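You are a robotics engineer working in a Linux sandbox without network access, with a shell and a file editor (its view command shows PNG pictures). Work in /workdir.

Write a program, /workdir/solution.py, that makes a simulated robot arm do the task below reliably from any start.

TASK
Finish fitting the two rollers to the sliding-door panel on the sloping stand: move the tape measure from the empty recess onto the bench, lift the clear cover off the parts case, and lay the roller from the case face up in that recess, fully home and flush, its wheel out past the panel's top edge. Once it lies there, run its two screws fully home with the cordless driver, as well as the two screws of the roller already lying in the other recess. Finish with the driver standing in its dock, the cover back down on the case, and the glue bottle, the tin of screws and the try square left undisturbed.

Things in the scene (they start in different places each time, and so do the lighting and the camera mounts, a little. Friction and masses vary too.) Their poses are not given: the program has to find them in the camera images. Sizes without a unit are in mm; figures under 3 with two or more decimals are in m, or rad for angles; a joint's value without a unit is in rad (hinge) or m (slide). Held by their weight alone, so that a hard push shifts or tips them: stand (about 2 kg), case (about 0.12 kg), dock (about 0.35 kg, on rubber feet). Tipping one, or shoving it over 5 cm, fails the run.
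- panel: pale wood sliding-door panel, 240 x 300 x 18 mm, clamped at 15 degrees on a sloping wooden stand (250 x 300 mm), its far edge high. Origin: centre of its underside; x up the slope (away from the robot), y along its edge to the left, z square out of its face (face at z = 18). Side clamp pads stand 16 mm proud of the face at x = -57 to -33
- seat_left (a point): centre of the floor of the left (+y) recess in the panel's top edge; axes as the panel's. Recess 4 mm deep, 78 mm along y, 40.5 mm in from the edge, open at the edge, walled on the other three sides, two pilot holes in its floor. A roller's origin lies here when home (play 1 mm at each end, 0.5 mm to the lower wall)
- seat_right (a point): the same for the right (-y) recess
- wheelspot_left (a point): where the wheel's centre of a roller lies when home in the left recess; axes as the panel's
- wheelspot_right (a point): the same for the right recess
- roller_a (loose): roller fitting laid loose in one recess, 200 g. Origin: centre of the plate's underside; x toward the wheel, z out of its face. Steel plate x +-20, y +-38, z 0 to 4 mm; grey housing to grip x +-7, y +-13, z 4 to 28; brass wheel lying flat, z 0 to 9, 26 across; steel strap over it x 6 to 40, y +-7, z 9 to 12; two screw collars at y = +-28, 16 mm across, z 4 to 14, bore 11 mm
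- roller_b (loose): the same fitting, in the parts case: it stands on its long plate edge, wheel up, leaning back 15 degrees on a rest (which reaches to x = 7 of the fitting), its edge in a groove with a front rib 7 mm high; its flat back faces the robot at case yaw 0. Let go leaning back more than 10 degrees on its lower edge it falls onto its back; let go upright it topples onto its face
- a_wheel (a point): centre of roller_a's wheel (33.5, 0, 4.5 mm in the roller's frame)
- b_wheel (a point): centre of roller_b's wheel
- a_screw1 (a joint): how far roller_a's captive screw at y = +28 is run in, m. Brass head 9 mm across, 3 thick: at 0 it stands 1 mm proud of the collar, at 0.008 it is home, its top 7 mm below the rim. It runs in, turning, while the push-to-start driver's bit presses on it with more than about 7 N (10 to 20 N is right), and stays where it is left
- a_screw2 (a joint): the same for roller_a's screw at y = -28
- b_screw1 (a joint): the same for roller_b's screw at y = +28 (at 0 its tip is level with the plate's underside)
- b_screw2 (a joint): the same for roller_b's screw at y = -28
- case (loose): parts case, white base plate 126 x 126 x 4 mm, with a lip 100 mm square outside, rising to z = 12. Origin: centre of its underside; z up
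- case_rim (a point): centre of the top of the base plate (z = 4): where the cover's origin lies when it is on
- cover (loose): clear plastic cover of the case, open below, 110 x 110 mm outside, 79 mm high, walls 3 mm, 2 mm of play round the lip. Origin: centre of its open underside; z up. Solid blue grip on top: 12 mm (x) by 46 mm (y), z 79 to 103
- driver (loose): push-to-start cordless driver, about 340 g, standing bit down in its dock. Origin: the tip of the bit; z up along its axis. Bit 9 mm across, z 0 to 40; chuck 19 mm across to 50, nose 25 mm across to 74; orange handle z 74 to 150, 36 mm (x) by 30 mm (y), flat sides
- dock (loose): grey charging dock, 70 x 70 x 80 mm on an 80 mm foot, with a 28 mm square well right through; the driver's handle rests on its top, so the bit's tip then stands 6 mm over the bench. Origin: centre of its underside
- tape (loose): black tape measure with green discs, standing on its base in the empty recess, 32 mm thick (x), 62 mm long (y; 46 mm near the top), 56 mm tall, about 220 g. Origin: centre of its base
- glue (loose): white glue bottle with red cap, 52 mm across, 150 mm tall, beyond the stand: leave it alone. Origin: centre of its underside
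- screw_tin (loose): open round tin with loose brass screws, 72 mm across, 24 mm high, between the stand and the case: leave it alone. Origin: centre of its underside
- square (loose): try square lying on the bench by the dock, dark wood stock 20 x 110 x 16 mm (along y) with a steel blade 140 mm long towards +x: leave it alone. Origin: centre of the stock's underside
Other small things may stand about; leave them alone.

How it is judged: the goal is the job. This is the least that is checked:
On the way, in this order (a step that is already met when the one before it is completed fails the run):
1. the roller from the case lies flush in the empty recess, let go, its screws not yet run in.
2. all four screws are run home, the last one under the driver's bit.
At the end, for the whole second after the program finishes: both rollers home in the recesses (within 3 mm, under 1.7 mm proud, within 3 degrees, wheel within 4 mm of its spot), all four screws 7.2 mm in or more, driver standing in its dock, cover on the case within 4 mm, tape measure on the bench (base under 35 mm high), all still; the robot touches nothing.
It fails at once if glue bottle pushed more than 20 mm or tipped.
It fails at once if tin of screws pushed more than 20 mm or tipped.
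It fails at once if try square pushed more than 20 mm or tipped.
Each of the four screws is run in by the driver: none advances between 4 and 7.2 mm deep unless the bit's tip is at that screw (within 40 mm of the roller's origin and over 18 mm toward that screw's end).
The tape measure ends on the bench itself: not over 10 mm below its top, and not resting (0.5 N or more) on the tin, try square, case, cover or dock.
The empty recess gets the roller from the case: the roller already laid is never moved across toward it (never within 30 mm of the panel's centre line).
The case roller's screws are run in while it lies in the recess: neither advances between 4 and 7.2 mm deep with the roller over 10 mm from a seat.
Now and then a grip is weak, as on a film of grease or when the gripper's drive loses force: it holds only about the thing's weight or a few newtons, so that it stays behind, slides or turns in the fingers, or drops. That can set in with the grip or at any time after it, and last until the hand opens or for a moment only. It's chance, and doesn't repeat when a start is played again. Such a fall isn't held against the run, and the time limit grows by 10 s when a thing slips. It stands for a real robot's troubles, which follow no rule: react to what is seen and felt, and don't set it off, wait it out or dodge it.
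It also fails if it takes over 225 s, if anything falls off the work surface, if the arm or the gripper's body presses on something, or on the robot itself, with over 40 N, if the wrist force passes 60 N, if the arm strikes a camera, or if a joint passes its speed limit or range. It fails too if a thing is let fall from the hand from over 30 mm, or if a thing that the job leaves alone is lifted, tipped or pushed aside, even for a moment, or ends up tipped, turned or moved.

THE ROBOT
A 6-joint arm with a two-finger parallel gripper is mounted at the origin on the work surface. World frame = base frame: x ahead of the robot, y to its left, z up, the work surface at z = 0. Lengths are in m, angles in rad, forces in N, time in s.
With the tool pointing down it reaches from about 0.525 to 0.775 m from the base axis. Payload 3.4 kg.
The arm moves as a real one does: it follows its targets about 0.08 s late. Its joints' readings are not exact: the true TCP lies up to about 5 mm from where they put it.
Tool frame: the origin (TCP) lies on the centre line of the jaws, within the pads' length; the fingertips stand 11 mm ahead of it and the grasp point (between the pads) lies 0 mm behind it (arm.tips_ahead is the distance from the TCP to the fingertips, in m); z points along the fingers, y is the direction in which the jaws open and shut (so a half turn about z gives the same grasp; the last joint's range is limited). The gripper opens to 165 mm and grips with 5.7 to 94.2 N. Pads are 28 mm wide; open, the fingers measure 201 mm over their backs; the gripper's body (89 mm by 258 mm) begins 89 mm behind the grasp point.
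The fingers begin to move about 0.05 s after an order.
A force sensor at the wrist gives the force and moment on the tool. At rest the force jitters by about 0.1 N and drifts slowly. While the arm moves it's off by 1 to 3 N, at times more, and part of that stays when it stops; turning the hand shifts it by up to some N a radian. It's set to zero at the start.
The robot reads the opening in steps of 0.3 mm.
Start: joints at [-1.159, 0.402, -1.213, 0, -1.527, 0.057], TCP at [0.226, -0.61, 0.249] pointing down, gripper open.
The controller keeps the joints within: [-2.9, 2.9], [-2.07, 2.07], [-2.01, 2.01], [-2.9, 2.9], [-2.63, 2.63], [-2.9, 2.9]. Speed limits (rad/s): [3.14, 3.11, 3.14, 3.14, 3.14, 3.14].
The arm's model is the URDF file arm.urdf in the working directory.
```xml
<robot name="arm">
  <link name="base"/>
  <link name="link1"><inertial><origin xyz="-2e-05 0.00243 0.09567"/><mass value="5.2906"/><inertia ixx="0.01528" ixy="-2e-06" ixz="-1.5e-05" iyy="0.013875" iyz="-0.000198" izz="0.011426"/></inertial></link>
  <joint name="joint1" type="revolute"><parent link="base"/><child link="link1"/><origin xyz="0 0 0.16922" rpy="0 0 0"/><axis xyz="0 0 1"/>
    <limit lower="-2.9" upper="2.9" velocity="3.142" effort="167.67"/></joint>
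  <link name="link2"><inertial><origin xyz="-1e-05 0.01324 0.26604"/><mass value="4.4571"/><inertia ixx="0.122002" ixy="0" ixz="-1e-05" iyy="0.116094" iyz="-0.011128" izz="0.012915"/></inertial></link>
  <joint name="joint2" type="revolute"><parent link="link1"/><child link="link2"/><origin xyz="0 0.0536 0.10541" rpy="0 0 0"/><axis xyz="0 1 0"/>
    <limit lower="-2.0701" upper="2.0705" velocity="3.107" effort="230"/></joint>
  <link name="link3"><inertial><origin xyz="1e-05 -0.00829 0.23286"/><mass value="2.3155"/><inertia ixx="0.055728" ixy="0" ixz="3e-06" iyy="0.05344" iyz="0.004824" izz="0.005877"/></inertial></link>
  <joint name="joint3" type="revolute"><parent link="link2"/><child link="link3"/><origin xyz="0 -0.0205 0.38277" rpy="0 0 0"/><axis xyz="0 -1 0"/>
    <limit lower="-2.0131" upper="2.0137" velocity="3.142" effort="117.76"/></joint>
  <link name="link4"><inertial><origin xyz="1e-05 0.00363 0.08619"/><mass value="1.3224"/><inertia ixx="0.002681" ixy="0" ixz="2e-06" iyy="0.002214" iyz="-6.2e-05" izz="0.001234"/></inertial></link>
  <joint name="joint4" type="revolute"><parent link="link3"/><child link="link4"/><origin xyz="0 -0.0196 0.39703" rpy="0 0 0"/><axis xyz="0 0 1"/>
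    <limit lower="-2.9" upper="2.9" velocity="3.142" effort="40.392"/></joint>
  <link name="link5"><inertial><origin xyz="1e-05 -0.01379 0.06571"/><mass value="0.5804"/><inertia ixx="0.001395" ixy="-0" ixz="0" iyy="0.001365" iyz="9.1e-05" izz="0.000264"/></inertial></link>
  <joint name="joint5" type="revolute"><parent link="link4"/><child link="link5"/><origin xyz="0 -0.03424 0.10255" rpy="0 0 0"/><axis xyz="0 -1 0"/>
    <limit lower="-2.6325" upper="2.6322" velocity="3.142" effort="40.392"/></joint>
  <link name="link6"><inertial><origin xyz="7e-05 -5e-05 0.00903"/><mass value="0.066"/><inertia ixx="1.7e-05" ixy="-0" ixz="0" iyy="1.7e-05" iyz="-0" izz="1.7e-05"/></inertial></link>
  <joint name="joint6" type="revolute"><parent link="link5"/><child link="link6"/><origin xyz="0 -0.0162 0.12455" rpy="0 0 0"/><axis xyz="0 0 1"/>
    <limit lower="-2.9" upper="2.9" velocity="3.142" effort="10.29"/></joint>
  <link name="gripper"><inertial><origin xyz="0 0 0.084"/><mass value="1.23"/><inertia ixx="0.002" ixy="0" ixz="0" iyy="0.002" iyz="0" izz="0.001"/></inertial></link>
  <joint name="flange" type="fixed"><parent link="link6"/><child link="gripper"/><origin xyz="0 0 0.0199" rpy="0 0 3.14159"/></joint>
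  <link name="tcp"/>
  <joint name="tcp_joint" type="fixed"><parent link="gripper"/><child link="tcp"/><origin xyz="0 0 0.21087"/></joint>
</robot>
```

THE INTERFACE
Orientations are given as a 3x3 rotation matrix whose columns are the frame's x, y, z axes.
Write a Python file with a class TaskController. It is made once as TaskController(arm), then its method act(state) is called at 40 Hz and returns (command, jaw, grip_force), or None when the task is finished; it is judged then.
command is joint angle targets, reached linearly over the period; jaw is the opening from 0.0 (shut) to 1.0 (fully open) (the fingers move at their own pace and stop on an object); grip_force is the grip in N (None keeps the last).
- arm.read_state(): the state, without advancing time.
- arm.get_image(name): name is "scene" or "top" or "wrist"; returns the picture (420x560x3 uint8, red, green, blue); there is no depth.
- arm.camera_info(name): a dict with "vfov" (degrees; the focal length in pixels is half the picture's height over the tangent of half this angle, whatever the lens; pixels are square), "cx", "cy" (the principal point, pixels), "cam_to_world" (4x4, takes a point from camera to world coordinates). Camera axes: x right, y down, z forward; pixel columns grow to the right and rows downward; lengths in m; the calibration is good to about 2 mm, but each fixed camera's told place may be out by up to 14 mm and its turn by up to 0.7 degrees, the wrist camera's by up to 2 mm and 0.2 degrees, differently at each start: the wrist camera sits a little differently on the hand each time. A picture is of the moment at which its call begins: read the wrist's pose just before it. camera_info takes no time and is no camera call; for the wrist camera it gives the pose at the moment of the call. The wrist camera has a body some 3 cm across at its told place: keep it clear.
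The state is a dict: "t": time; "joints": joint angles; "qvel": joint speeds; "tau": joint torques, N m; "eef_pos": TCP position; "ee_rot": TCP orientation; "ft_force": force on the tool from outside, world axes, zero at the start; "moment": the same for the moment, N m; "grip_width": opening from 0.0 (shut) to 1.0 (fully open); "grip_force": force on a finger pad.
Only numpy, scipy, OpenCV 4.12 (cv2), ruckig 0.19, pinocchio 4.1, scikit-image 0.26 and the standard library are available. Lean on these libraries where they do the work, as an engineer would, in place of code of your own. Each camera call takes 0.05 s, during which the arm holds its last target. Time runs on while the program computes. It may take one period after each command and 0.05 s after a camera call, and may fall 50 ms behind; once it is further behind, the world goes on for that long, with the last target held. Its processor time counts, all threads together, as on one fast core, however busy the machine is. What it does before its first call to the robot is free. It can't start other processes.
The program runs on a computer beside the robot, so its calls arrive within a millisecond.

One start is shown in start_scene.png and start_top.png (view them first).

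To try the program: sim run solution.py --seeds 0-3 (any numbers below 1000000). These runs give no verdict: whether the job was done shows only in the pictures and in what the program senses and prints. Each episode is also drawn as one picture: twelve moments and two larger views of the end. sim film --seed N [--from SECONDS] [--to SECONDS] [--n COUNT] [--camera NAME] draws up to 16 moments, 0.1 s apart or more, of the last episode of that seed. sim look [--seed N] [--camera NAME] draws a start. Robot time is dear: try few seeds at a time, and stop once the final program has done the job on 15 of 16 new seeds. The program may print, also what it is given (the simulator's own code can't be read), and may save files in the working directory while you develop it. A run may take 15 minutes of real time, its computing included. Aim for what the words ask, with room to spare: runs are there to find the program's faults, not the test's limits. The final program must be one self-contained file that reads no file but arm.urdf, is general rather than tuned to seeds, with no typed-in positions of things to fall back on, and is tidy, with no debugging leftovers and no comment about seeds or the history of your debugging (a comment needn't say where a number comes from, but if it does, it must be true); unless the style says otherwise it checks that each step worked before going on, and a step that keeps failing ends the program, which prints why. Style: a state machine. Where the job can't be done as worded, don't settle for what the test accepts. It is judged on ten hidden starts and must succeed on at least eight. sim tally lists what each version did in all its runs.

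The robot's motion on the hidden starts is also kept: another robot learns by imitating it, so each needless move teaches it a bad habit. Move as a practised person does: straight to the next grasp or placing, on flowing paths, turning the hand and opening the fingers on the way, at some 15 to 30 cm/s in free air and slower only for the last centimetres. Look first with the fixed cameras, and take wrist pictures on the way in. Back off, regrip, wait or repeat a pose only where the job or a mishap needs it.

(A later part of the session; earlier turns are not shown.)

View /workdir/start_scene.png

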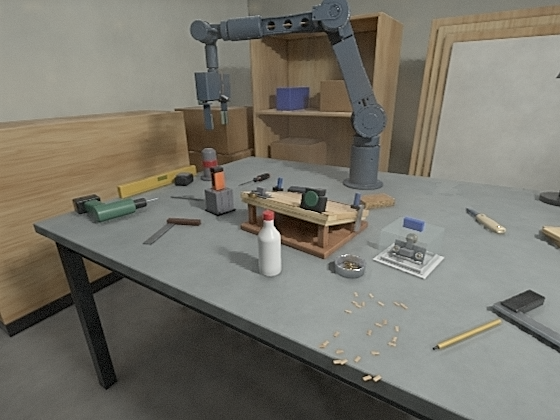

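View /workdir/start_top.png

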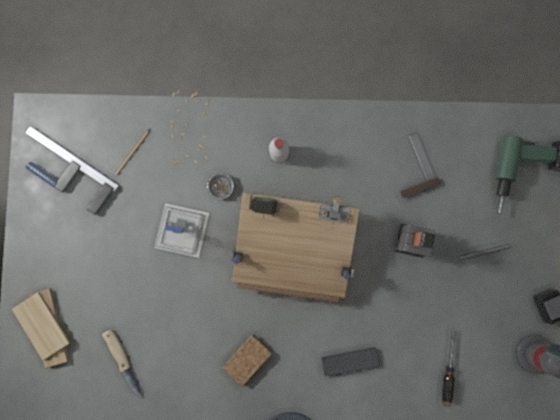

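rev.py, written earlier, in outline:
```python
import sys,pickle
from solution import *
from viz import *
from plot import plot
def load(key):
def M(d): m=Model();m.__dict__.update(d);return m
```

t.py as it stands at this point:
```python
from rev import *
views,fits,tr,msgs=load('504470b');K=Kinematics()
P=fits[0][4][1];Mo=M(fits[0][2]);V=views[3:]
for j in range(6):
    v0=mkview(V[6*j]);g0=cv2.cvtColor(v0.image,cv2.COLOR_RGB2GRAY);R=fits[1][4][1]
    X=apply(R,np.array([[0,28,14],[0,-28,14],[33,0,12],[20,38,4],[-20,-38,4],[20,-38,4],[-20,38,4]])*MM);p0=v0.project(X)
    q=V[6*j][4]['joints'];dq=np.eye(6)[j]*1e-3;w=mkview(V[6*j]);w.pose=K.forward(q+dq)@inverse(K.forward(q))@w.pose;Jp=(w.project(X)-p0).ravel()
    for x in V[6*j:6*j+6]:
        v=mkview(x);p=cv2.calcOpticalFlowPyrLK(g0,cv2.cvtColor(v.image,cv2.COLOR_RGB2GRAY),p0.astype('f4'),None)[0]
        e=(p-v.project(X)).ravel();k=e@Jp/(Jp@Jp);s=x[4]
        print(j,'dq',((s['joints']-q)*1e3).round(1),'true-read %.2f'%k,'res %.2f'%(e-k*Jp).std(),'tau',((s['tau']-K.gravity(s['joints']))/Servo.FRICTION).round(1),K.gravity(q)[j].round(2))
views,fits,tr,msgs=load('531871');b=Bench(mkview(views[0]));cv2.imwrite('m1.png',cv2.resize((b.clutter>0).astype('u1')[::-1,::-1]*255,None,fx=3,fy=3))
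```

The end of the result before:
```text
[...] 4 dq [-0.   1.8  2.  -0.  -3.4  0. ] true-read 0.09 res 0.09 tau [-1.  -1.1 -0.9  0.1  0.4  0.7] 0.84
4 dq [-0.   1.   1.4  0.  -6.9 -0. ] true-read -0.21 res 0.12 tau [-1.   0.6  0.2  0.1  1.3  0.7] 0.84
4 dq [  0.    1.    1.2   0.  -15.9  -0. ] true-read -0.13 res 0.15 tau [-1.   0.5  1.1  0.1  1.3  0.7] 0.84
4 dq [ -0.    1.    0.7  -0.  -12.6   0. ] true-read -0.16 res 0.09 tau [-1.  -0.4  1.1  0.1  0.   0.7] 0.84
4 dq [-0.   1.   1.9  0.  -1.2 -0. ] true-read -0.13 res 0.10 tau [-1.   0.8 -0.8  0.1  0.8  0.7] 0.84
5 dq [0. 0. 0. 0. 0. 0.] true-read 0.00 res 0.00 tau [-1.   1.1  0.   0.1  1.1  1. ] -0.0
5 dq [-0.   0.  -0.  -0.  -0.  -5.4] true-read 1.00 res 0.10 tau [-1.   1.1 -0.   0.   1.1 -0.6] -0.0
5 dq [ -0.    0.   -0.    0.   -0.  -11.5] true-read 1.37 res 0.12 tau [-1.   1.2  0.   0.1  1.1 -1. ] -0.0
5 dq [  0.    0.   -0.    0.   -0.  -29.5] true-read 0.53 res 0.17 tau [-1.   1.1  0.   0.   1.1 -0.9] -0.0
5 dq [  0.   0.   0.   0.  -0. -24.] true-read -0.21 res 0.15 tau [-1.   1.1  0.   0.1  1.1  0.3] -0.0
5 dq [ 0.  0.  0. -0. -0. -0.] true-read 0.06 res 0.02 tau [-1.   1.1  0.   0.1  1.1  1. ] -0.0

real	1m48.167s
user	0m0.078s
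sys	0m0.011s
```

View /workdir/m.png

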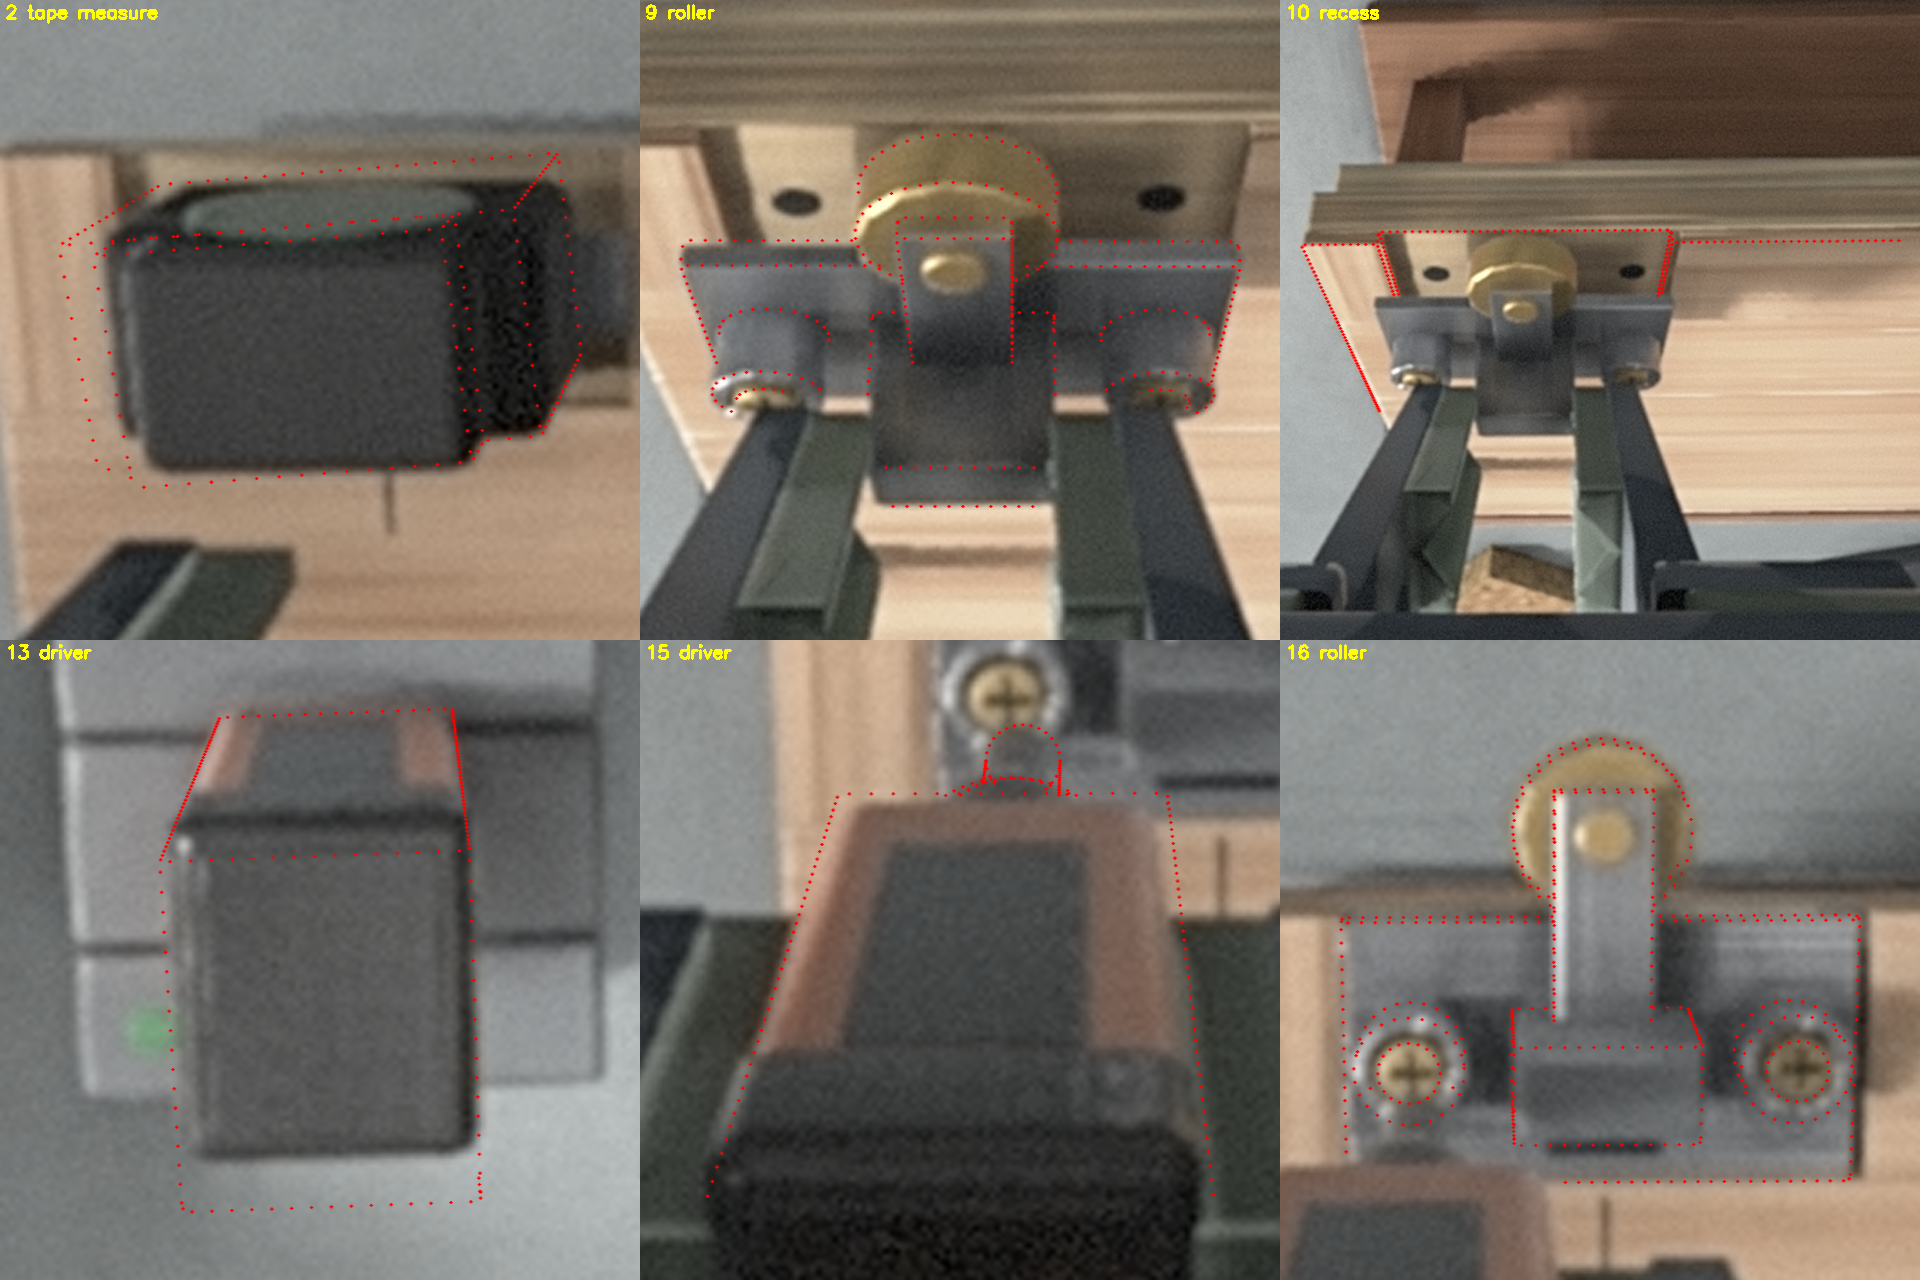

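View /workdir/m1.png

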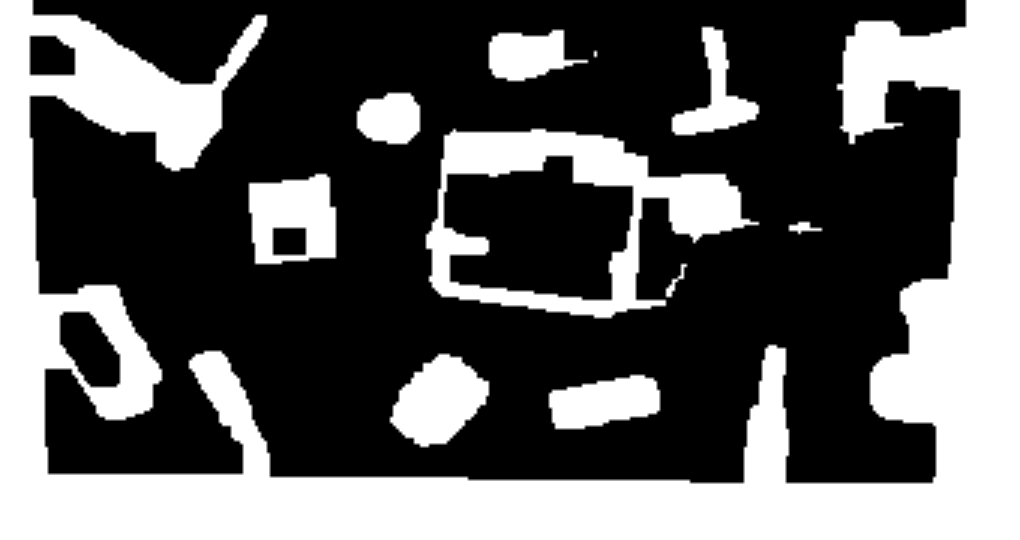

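```bash
cd /workdir; cat > t.py <<'E'
from rev import *
views,fits,tr,msgs=load('531871');K=Kinematics()
P=fits[0][4][1];A=fits[1][4][1];B=fits[11][4][1];ims=[]
H2=lambda top,hx=18,hy=15:Model().box((-hx,hx),(-hy,hy),(74,top))
for i in [2,6]+list(range(8,20)):
    v=mkview(views[i]);s=views[i][4];sp=K.point_jacobian(s['joints'],np.array([0,0,.1]))@s['qvel']
    R=A if i==2 or i>13 else B
    if i>7:v.screens.append((DRIVER,v.H@inverse(DRIVER_GRASP)))
    q,T=v.refine(ROLLER,v.search(ROLLER,[R],.005)[0][1],(3,3,0,0,0,1));q,T2=v.refine(ROLLER,T,(3,3,8,0,0,1))
    print(i,(sp*1e3).round(),show(inverse(R)@T),'freez',(inverse(R)@T2)[2,3].round(4),'panel',show(inverse(P)@v.refine(PANEL,P,(3,3,0,0,0,.3))[1]),((inverse(v.H)@views[i][2]['cam_to_world'])[:3,3]*1e3).round(1))
    if i>7: ims.append(overlay(v,[],480,box=(262,222,24)))
sheet(ims,'m0.png',4)
v=mkview(views[7])
for top in(150,152,154,156,158):
  for hx,hy in((18,15),(17.5,14.5),(17,14)):
    m=H2(top,hx,hy);s,T=v.search(m,[fits[13][4][1]],.004)[0];q,T=v.refine(m,T,(2,2,0,0,0,3));print(top,hx,round(s,3),round(q,2),show(inverse(fits[14][4][1])@T))
L,_=pickle.load(open('d/survey.pkl','rb'));W=[l for l in L if l[0]=='wrist']
VV=[(mkview(views[2]),fits[2][3])]+[(mkview((0,W[i][1],W[i][2],views[2][3],W[i][3])),fits[2][3]) for i in(5,6)]
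v1,f1,_,_=load('504470b');VV.append((mkview(v1[2]),f1[2][3]));res=[]
for hx in(14,15,16):
 for hy in (29,30,31):
  for ty in (21,22,23):
   for z in(40,44,48):
    m=Model(3).box((-hx,hx),(-hy,hy),(0,z)).box((-hx,hx),(-ty,ty),(z,56))
    r=[v.refine(m,v.search(m,turned(G,(-3,0,3)),.008)[0][1],(3,3,0,0,0,3)) for v,G in VV];res.append((np.mean([x[0] for x in r]),hx,hy,ty,z,m,r))
res.sort(key=lambda r:-r[0]);print([r[:5] for r in res[:6]]);m,r=res[0][5:]
for (v,G),x in zip(VV,r):print(show(inverse(G)@x[1]))
sheet([overlay(v,[(m,x[1])],480) for (v,G),x in zip(VV,r)],'m1.png',4)
for f in f1: print(f[1],f[4][0],show(f[4][1]),show(inverse(f[3])@f[4][1]))
E
python3 t.py;python3 rev.py 531871 t 41 51
```

View /workdir/m0.png

View /workdir/m1.png

View /workdir/m.png

```text
2 [-3. 29.  2.] [ 0.  0. -0.] [-0.  0. -0.] freez -0.0018 panel [0.3 0.  0. ] [ 0.  -0.   0.1] [  84.9    9.3 -191.9]
6 [  8. -21.  -5.] [-0. -0.  0.] [0. 0. 0.] freez -0.0 panel [-0.7  0.9 -0. ] [ 0.  -0.   0.5] [  84.9    9.3 -191.9]
8 [11. 25. -8.] [-0.4 -0.6 -0. ] [0. 0. 0.] freez -0.0006 panel [-1.3 -0.   0. ] [ 0.  -0.   0.4] [  84.9    9.3 -191.9]
9 [-3. -1. -3.] [-0.4 -0.7 -0. ] [ 0. -0.  0.] freez 0.0003 panel [-1.3 -0.2  0. ] [ 0.  -0.   0.5] [  84.9    9.3 -191.9]
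10 [-0.  0. -1.] [-0.4 -0.6 -0. ] [-0.  -0.   0.3] freez 0.0011 panel [-1.2 -0.2  0. ] [ 0.  -0.   0.2] [  84.9    9.3 -191.9]
11 [-11. -48. -15.] [-0.2  0.1  0. ] [0.  0.  0.2] freez 0.0016 panel [-0.7  0.9 -0. ] [ 0.  -0.   0.5] [  84.9    9.3 -191.9]
12 [ 1. -3. -2.] [-0.2 -0.   0. ] [0.  0.  0.2] freez 0.001 panel [-0.8  0.8 -0. ] [ 0.  -0.   0.5] [  84.9    9.3 -191.9]
13 [-1.  0.  5.] [-0.2 -0.1  0. ] [-0.   0.   0.2] freez 0.001 panel [-0.8  0.7  0. ] [ 0.  -0.   0.4] [  84.9    9.3 -191.9]
14 [ -4. -33.   3.] [ 0.6  2.  -0.2] [-0.   0.   0.3] freez -0.0023 panel [ 0.2  1.6 -0. ] [ 0.  -0.   0.4] [  84.9    9.3 -191.9]
15 [-5.  1. -4.] [ 0.5  1.7 -0.2] [-0.   0.   0.6] freez -0.0014 panel [ 0.2  1.6 -0. ] [ 0.  -0.   0.4] [  84.9    9.3 -191.9]
16 [-0.  0.  4.] [ 0.5  1.7 -0.2] [-0.   0.   0.6] freez -0.0017 panel [ 0.3  1.6 -0. ] [ 0.  -0.   0.5] [  84.9    9.3 -191.9]
17 [-13. -38. -19.] [ 0.9  3.1 -0.4] [0.  0.  0.6] freez -0.002 panel [ 0.7  1.5 -0. ] [ 0.  -0.   0.4] [  84.9    9.3 -191.9]
18 [-3. -0. -3.] [ 1.   2.8 -0.3] [0.  0.  0.6] freez -0.0012 panel [ 0.8  1.4 -0. ] [ 0.  -0.   0.3] [  84.9    9.3 -191.9]
19 [-0.  1.  6.] [ 1.   2.8 -0.3] [0.  0.  0.5] freez -0.0011 panel [ 0.8  1.3 -0. ] [ 0.  -0.   0.4] [  84.9    9.3 -191.9]
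150 18 0.302 0.67 [-0.8 -1.1  6.6] [ 0.   0.  -0.1]
150 17.5 0.324 0.81 [ 0.1 -1.5  6.6] [ 0.  -0.   1.1]
150 17 0.301 0.74 [-0.5 -2.   6.6] [0.  0.  0.1]
152 18 0.28 0.67 [-0.8 -1.1  6.6] [ 0.   0.  -0.1]
152 17.5 0.312 0.78 [ 0.6 -1.5  6.6] [ 0.  -0.   1.1]
152 17 0.3 0.78 [ 0.2 -2.1  6.6] [ 0.   0.  -0.3]
154 18 0.256 0.65 [ 1.9 -1.   6.6] [0.  0.  0.8]
154 17.5 0.301 0.7 [ 1.1 -1.6  6.6] [0.  0.  1.2]
154 17 0.299 0.79 [ 0.8 -2.1  6.6] [ 0.   0.  -0.3]
156 18 0.245 0.64 [ 2.5 -0.9  6.6] [0.  0.  0.8]
156 17.5 0.29 0.61 [ 1.5 -1.7  6.6] [0.  0.  1.5]
156 17 0.297 0.63 [ 1.6 -1.8  6.6] [ 0.  -0.   0.9]
158 18 0.239 0.68 [-1.6 -1.   6.6] [0.  0.  0.2]
158 17.5 0.279 0.47 [ 2.6 -1.5  6.6] [0.  0.  0.4]
158 17 0.289 0.73 [ 2.3 -1.8  6.6] [ 0.  -0.   1.1]
[(np.float64(0.6145958509898172), 14, 30, 21, 40), (np.float64(0.6043386399371069), 14, 29, 21, 40), (np.float64(0.599538143016404), 14, 29, 21, 44), (np.float64(0.5934192672998643), 15, 29, 21, 44), (np.float64(0.5926685891748003), 14, 29, 21, 48), (np.float64(0.5837874871539348), 14, 30, 22, 40)]
[ 0.1 -2.4 -0.2] [-0.  -0.  -0.5]
[ 0.  -1.7 -0.2] [ 0.  -0.  -0.3]
[-0.5 -3.2  0.1] [-0.   0.   0.3]
[ 0.8  1.8 -0.2] [-0.  -0.   1.2]
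panel 0.7324414715719063 [623.1  10.1 114.7] [  0.2 -15.1   6. ] [  0.9 -19.3   0.5] [ 0.1 -0.1 -0.2]
laid roller 0.7383367139959433 [595.2  98.7 105.9] [  0.2 -15.1   6. ] [-0.1 -0.  -0. ] [-0. -0. -0.]
tape measure 0.4528301886792453 [615.  -82.4 105.2] [  1.8 -15.   -0.2] [ 0.5 -0.2 -0.2] [-0.   0.  -5.9]
```

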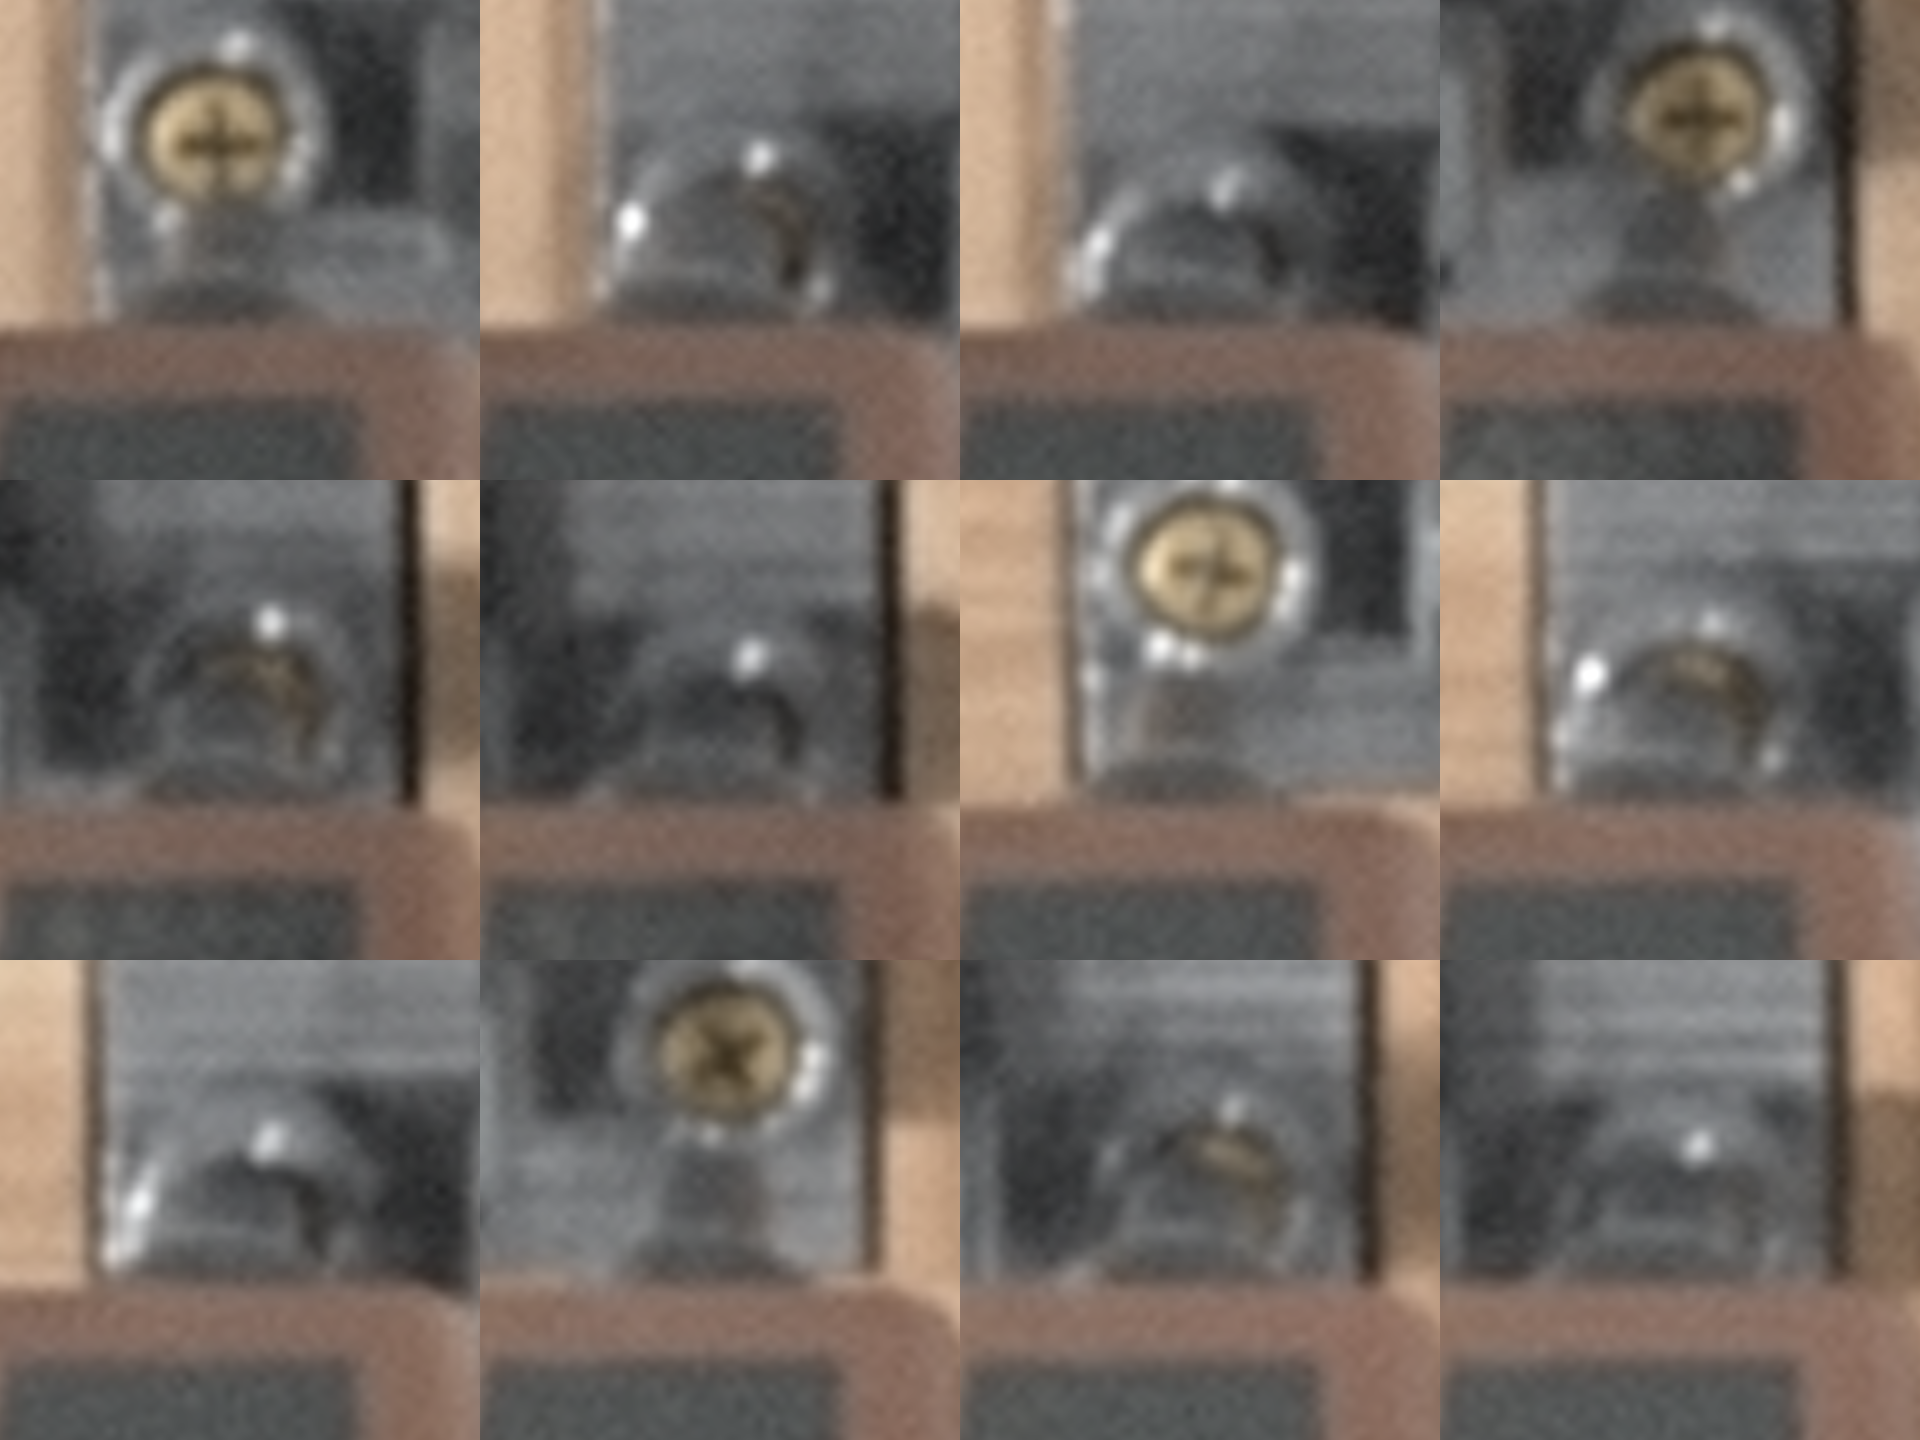

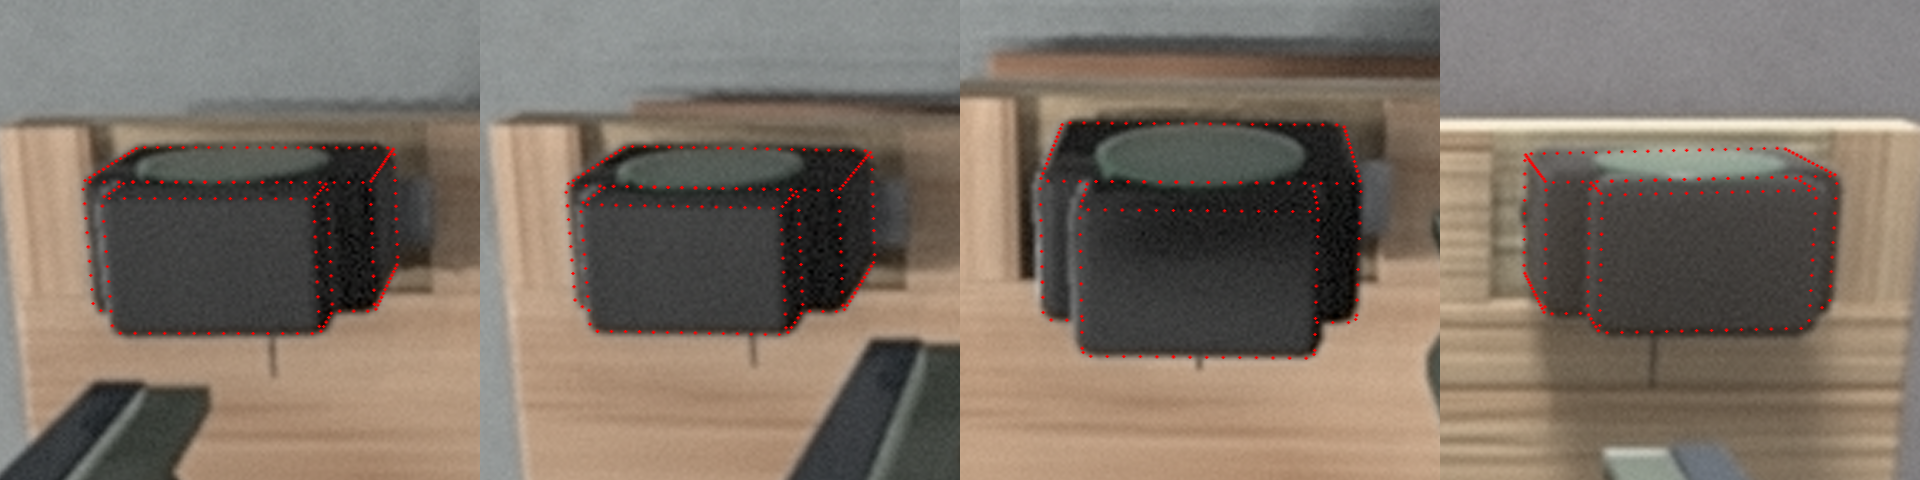

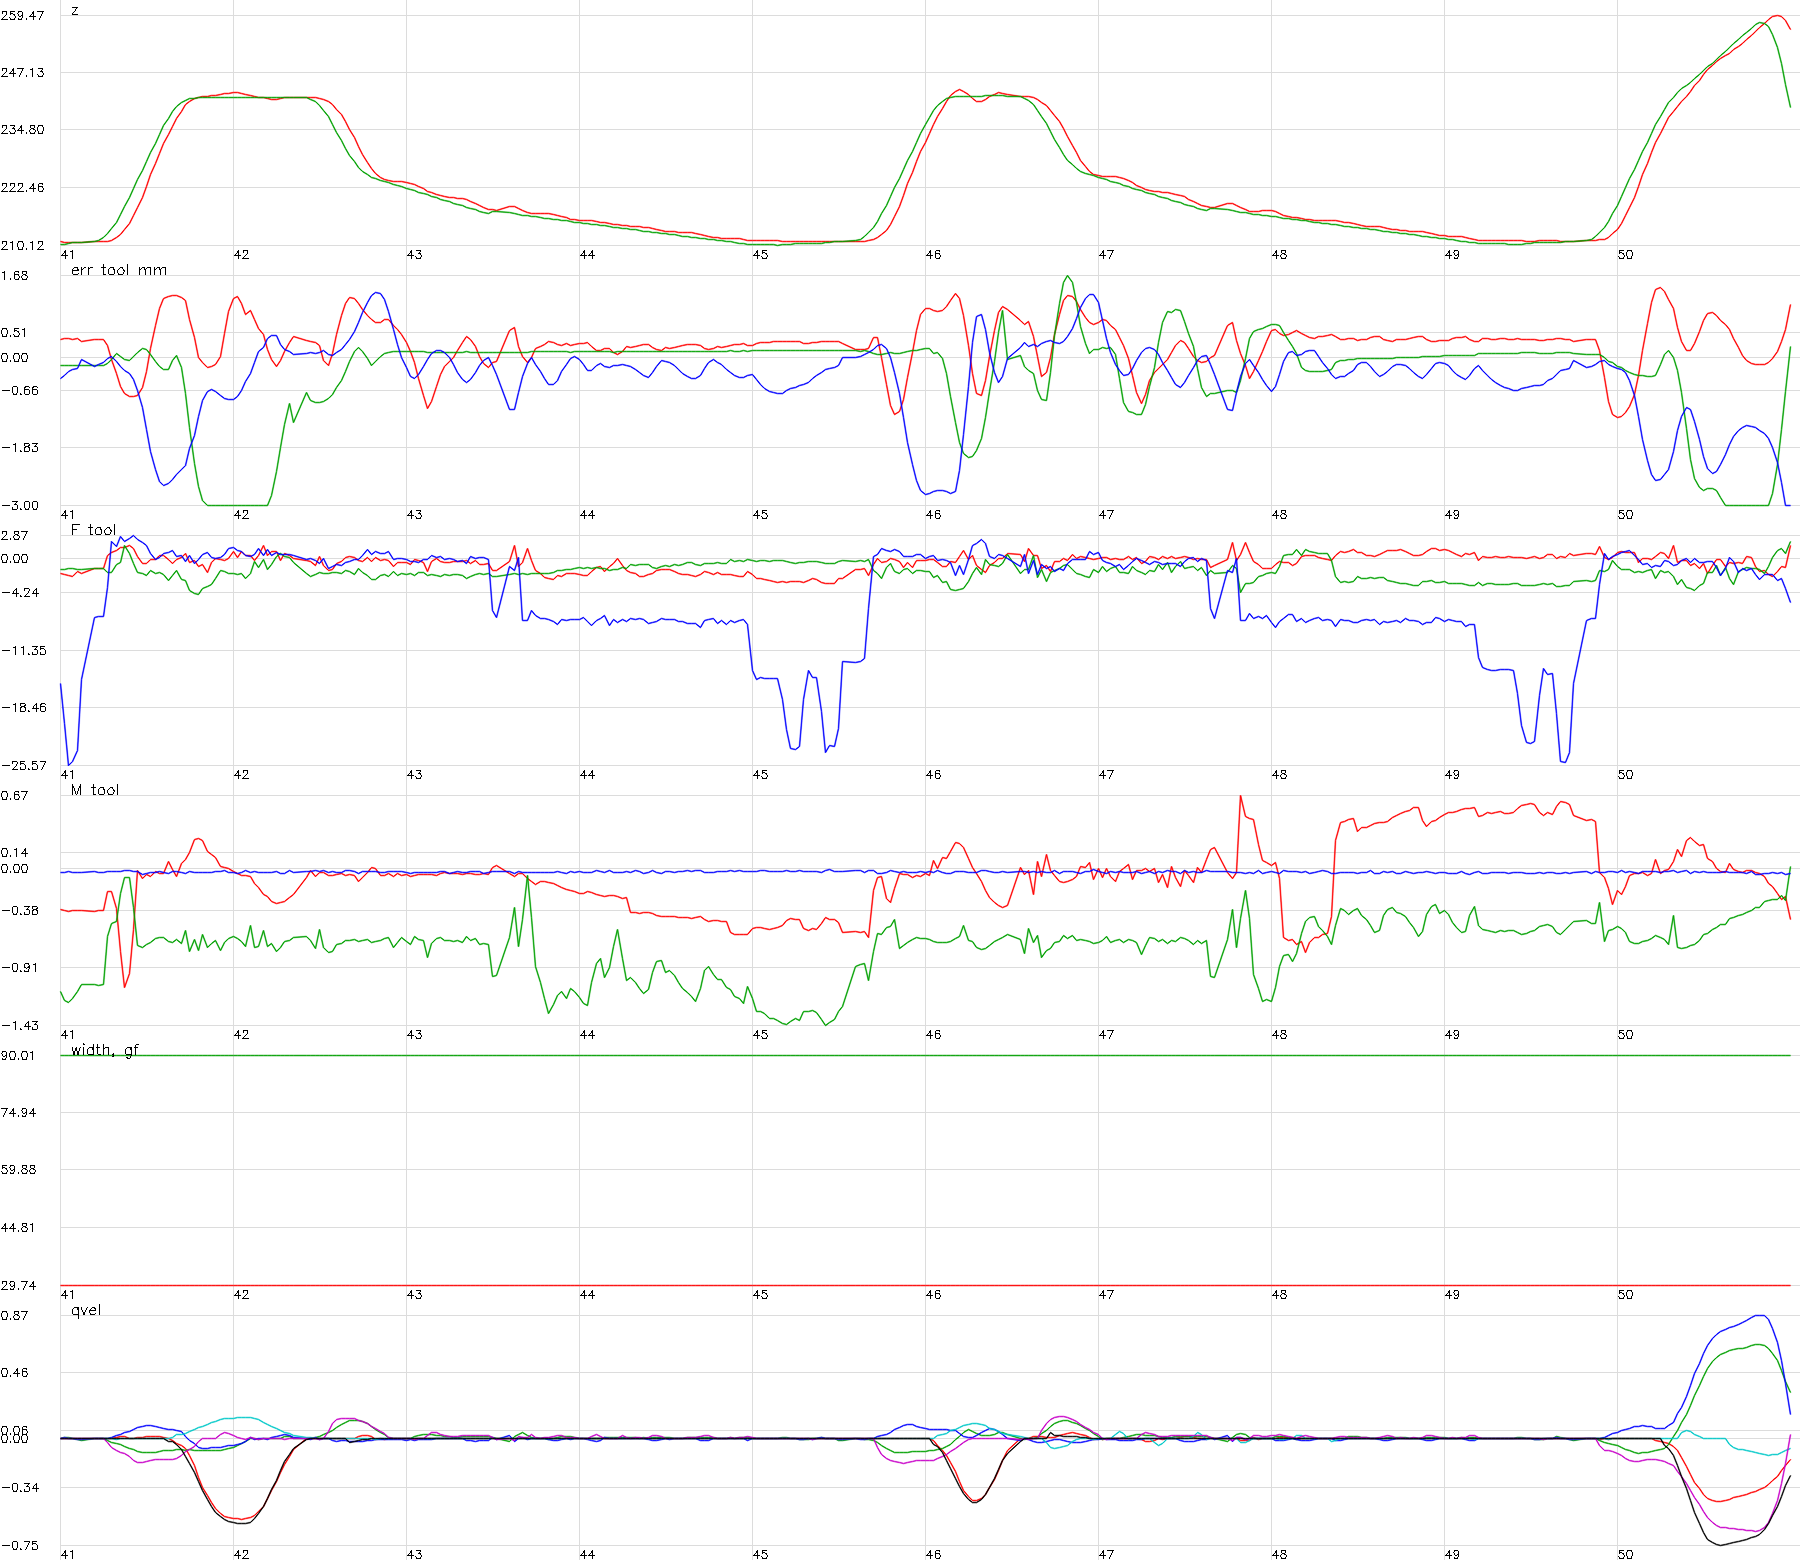

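```bash
cd /workdir; cat > t.py <<'E'
from rev import *
views,fits,tr,msgs=load('531871');ims=[]
v=mkview(views[5]);S=fits[10][4][1];v.screens.append((ROLLER,fits[9][4][1]))
for r in(3,3.5,4):
    m=Model().circle((0,28,0),r).circle((0,-28,0),r);q,T=v.refine(m,S,(2,3,2,.3,0,0));print(r,q,show(inverse(S)@T))
m=Model().circle((0,28,0),3.5).circle((0,-28,0),3.5);q,T=v.refine(m,S,(2,3,2,.3,0,0))
ims+=[overlay(v,[(m,T),(recess_model(1),T)],900,box=(245,190,115))]
v=mkview(views[17]);H=v.H@inverse(DRIVER_GRASP)@offset(1.2)
m=Model(1).circle((0,0,0),4.5).line((0,4.5,0),(0,4.5,40)).line((0,-4.5,0),(0,-4.5,40)).cylinder(0,0,(40,50),9.5).cylinder(0,0,(50,74),12.5).box((-17.5,17.5),(-14.5,14.5),(74,150))
m2=Model(1).line((18.3,-9,136),(18.3,-9,88),(18.3,9,88),(18.3,9,136)).line((18.3,-15,136),(18.3,15,136))
ims+=[overlay(v,[(m,H),(m2,H)],900,5)]
sheet(ims,n=2)
for key,i in(('531871',2),('531871',6),('504470b',2)):
    views,fits,tr,msgs=load(key);v=mkview(views[i]);q,P=v.refine(PANEL,fits[0][4][1],(3,3,5,.1,.1,1));print(q,show(P))
    for s in(1,-1):
        ys=np.arange(85,97,.1)*s;pr=[np.mean([cv2.getRectSubPix(v.smooth,(1,1),v.project(apply(P,np.array([x,y,0])*MM))).mean() for x in(-57,-58,-59)]) for y in ys];print('  mark',ys[np.argmin(pr)].round(1))
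E
python3 t.py
```

View /workdir/m.png

```text
3 0.5 [ 0.5 -1.6  0.5] [-0.  0. -0.]
3.5 1.0 [ 0.8 -2.   0.8] [0.1 0.  0. ]
4 0.875 [-0.5 -1.8 -0. ] [ 0.1 -0.   0. ]
0.8333333333333334 [629.3 -57.4 116.9] [ -0.3 -14.8  -6.9]
  mark 89.3
  mark -91.1
0.8461538461538461 [628.5 -56.4 116.5] [ -0.4 -14.8  -6.5]
  mark 89.3
  mark -91.1
0.9351851851851852 [622.8  10.8 116.6] [  0.2 -15.1   5.9]
  mark 90.1
  mark -90.6
```

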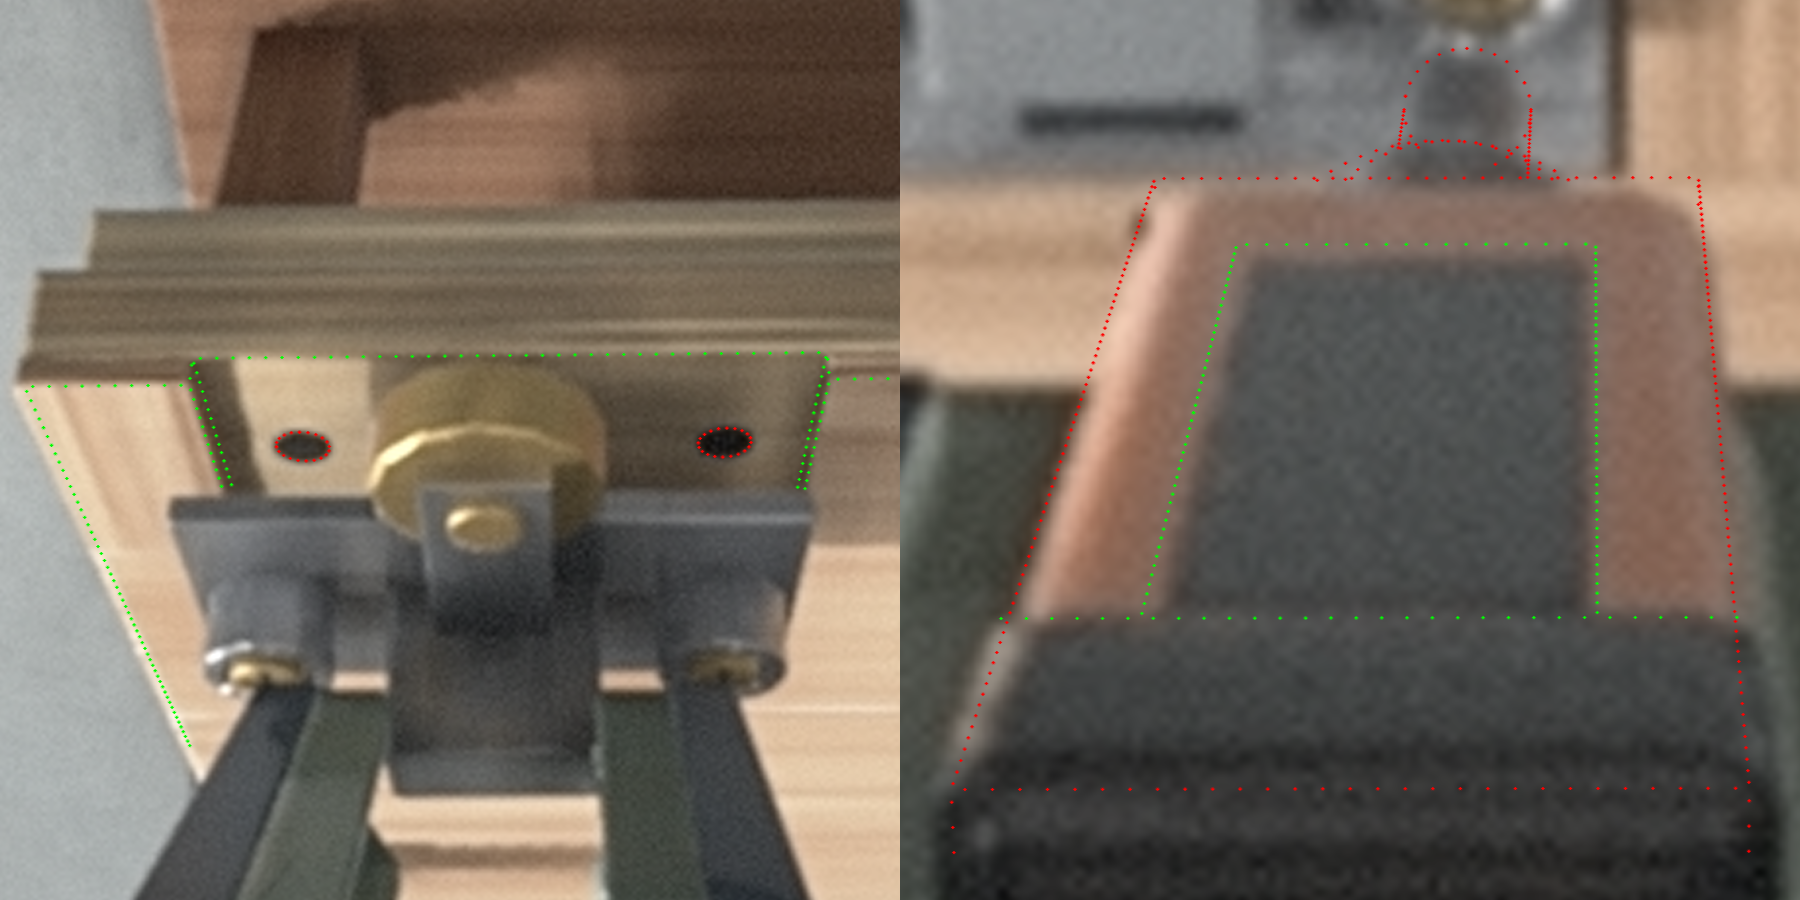

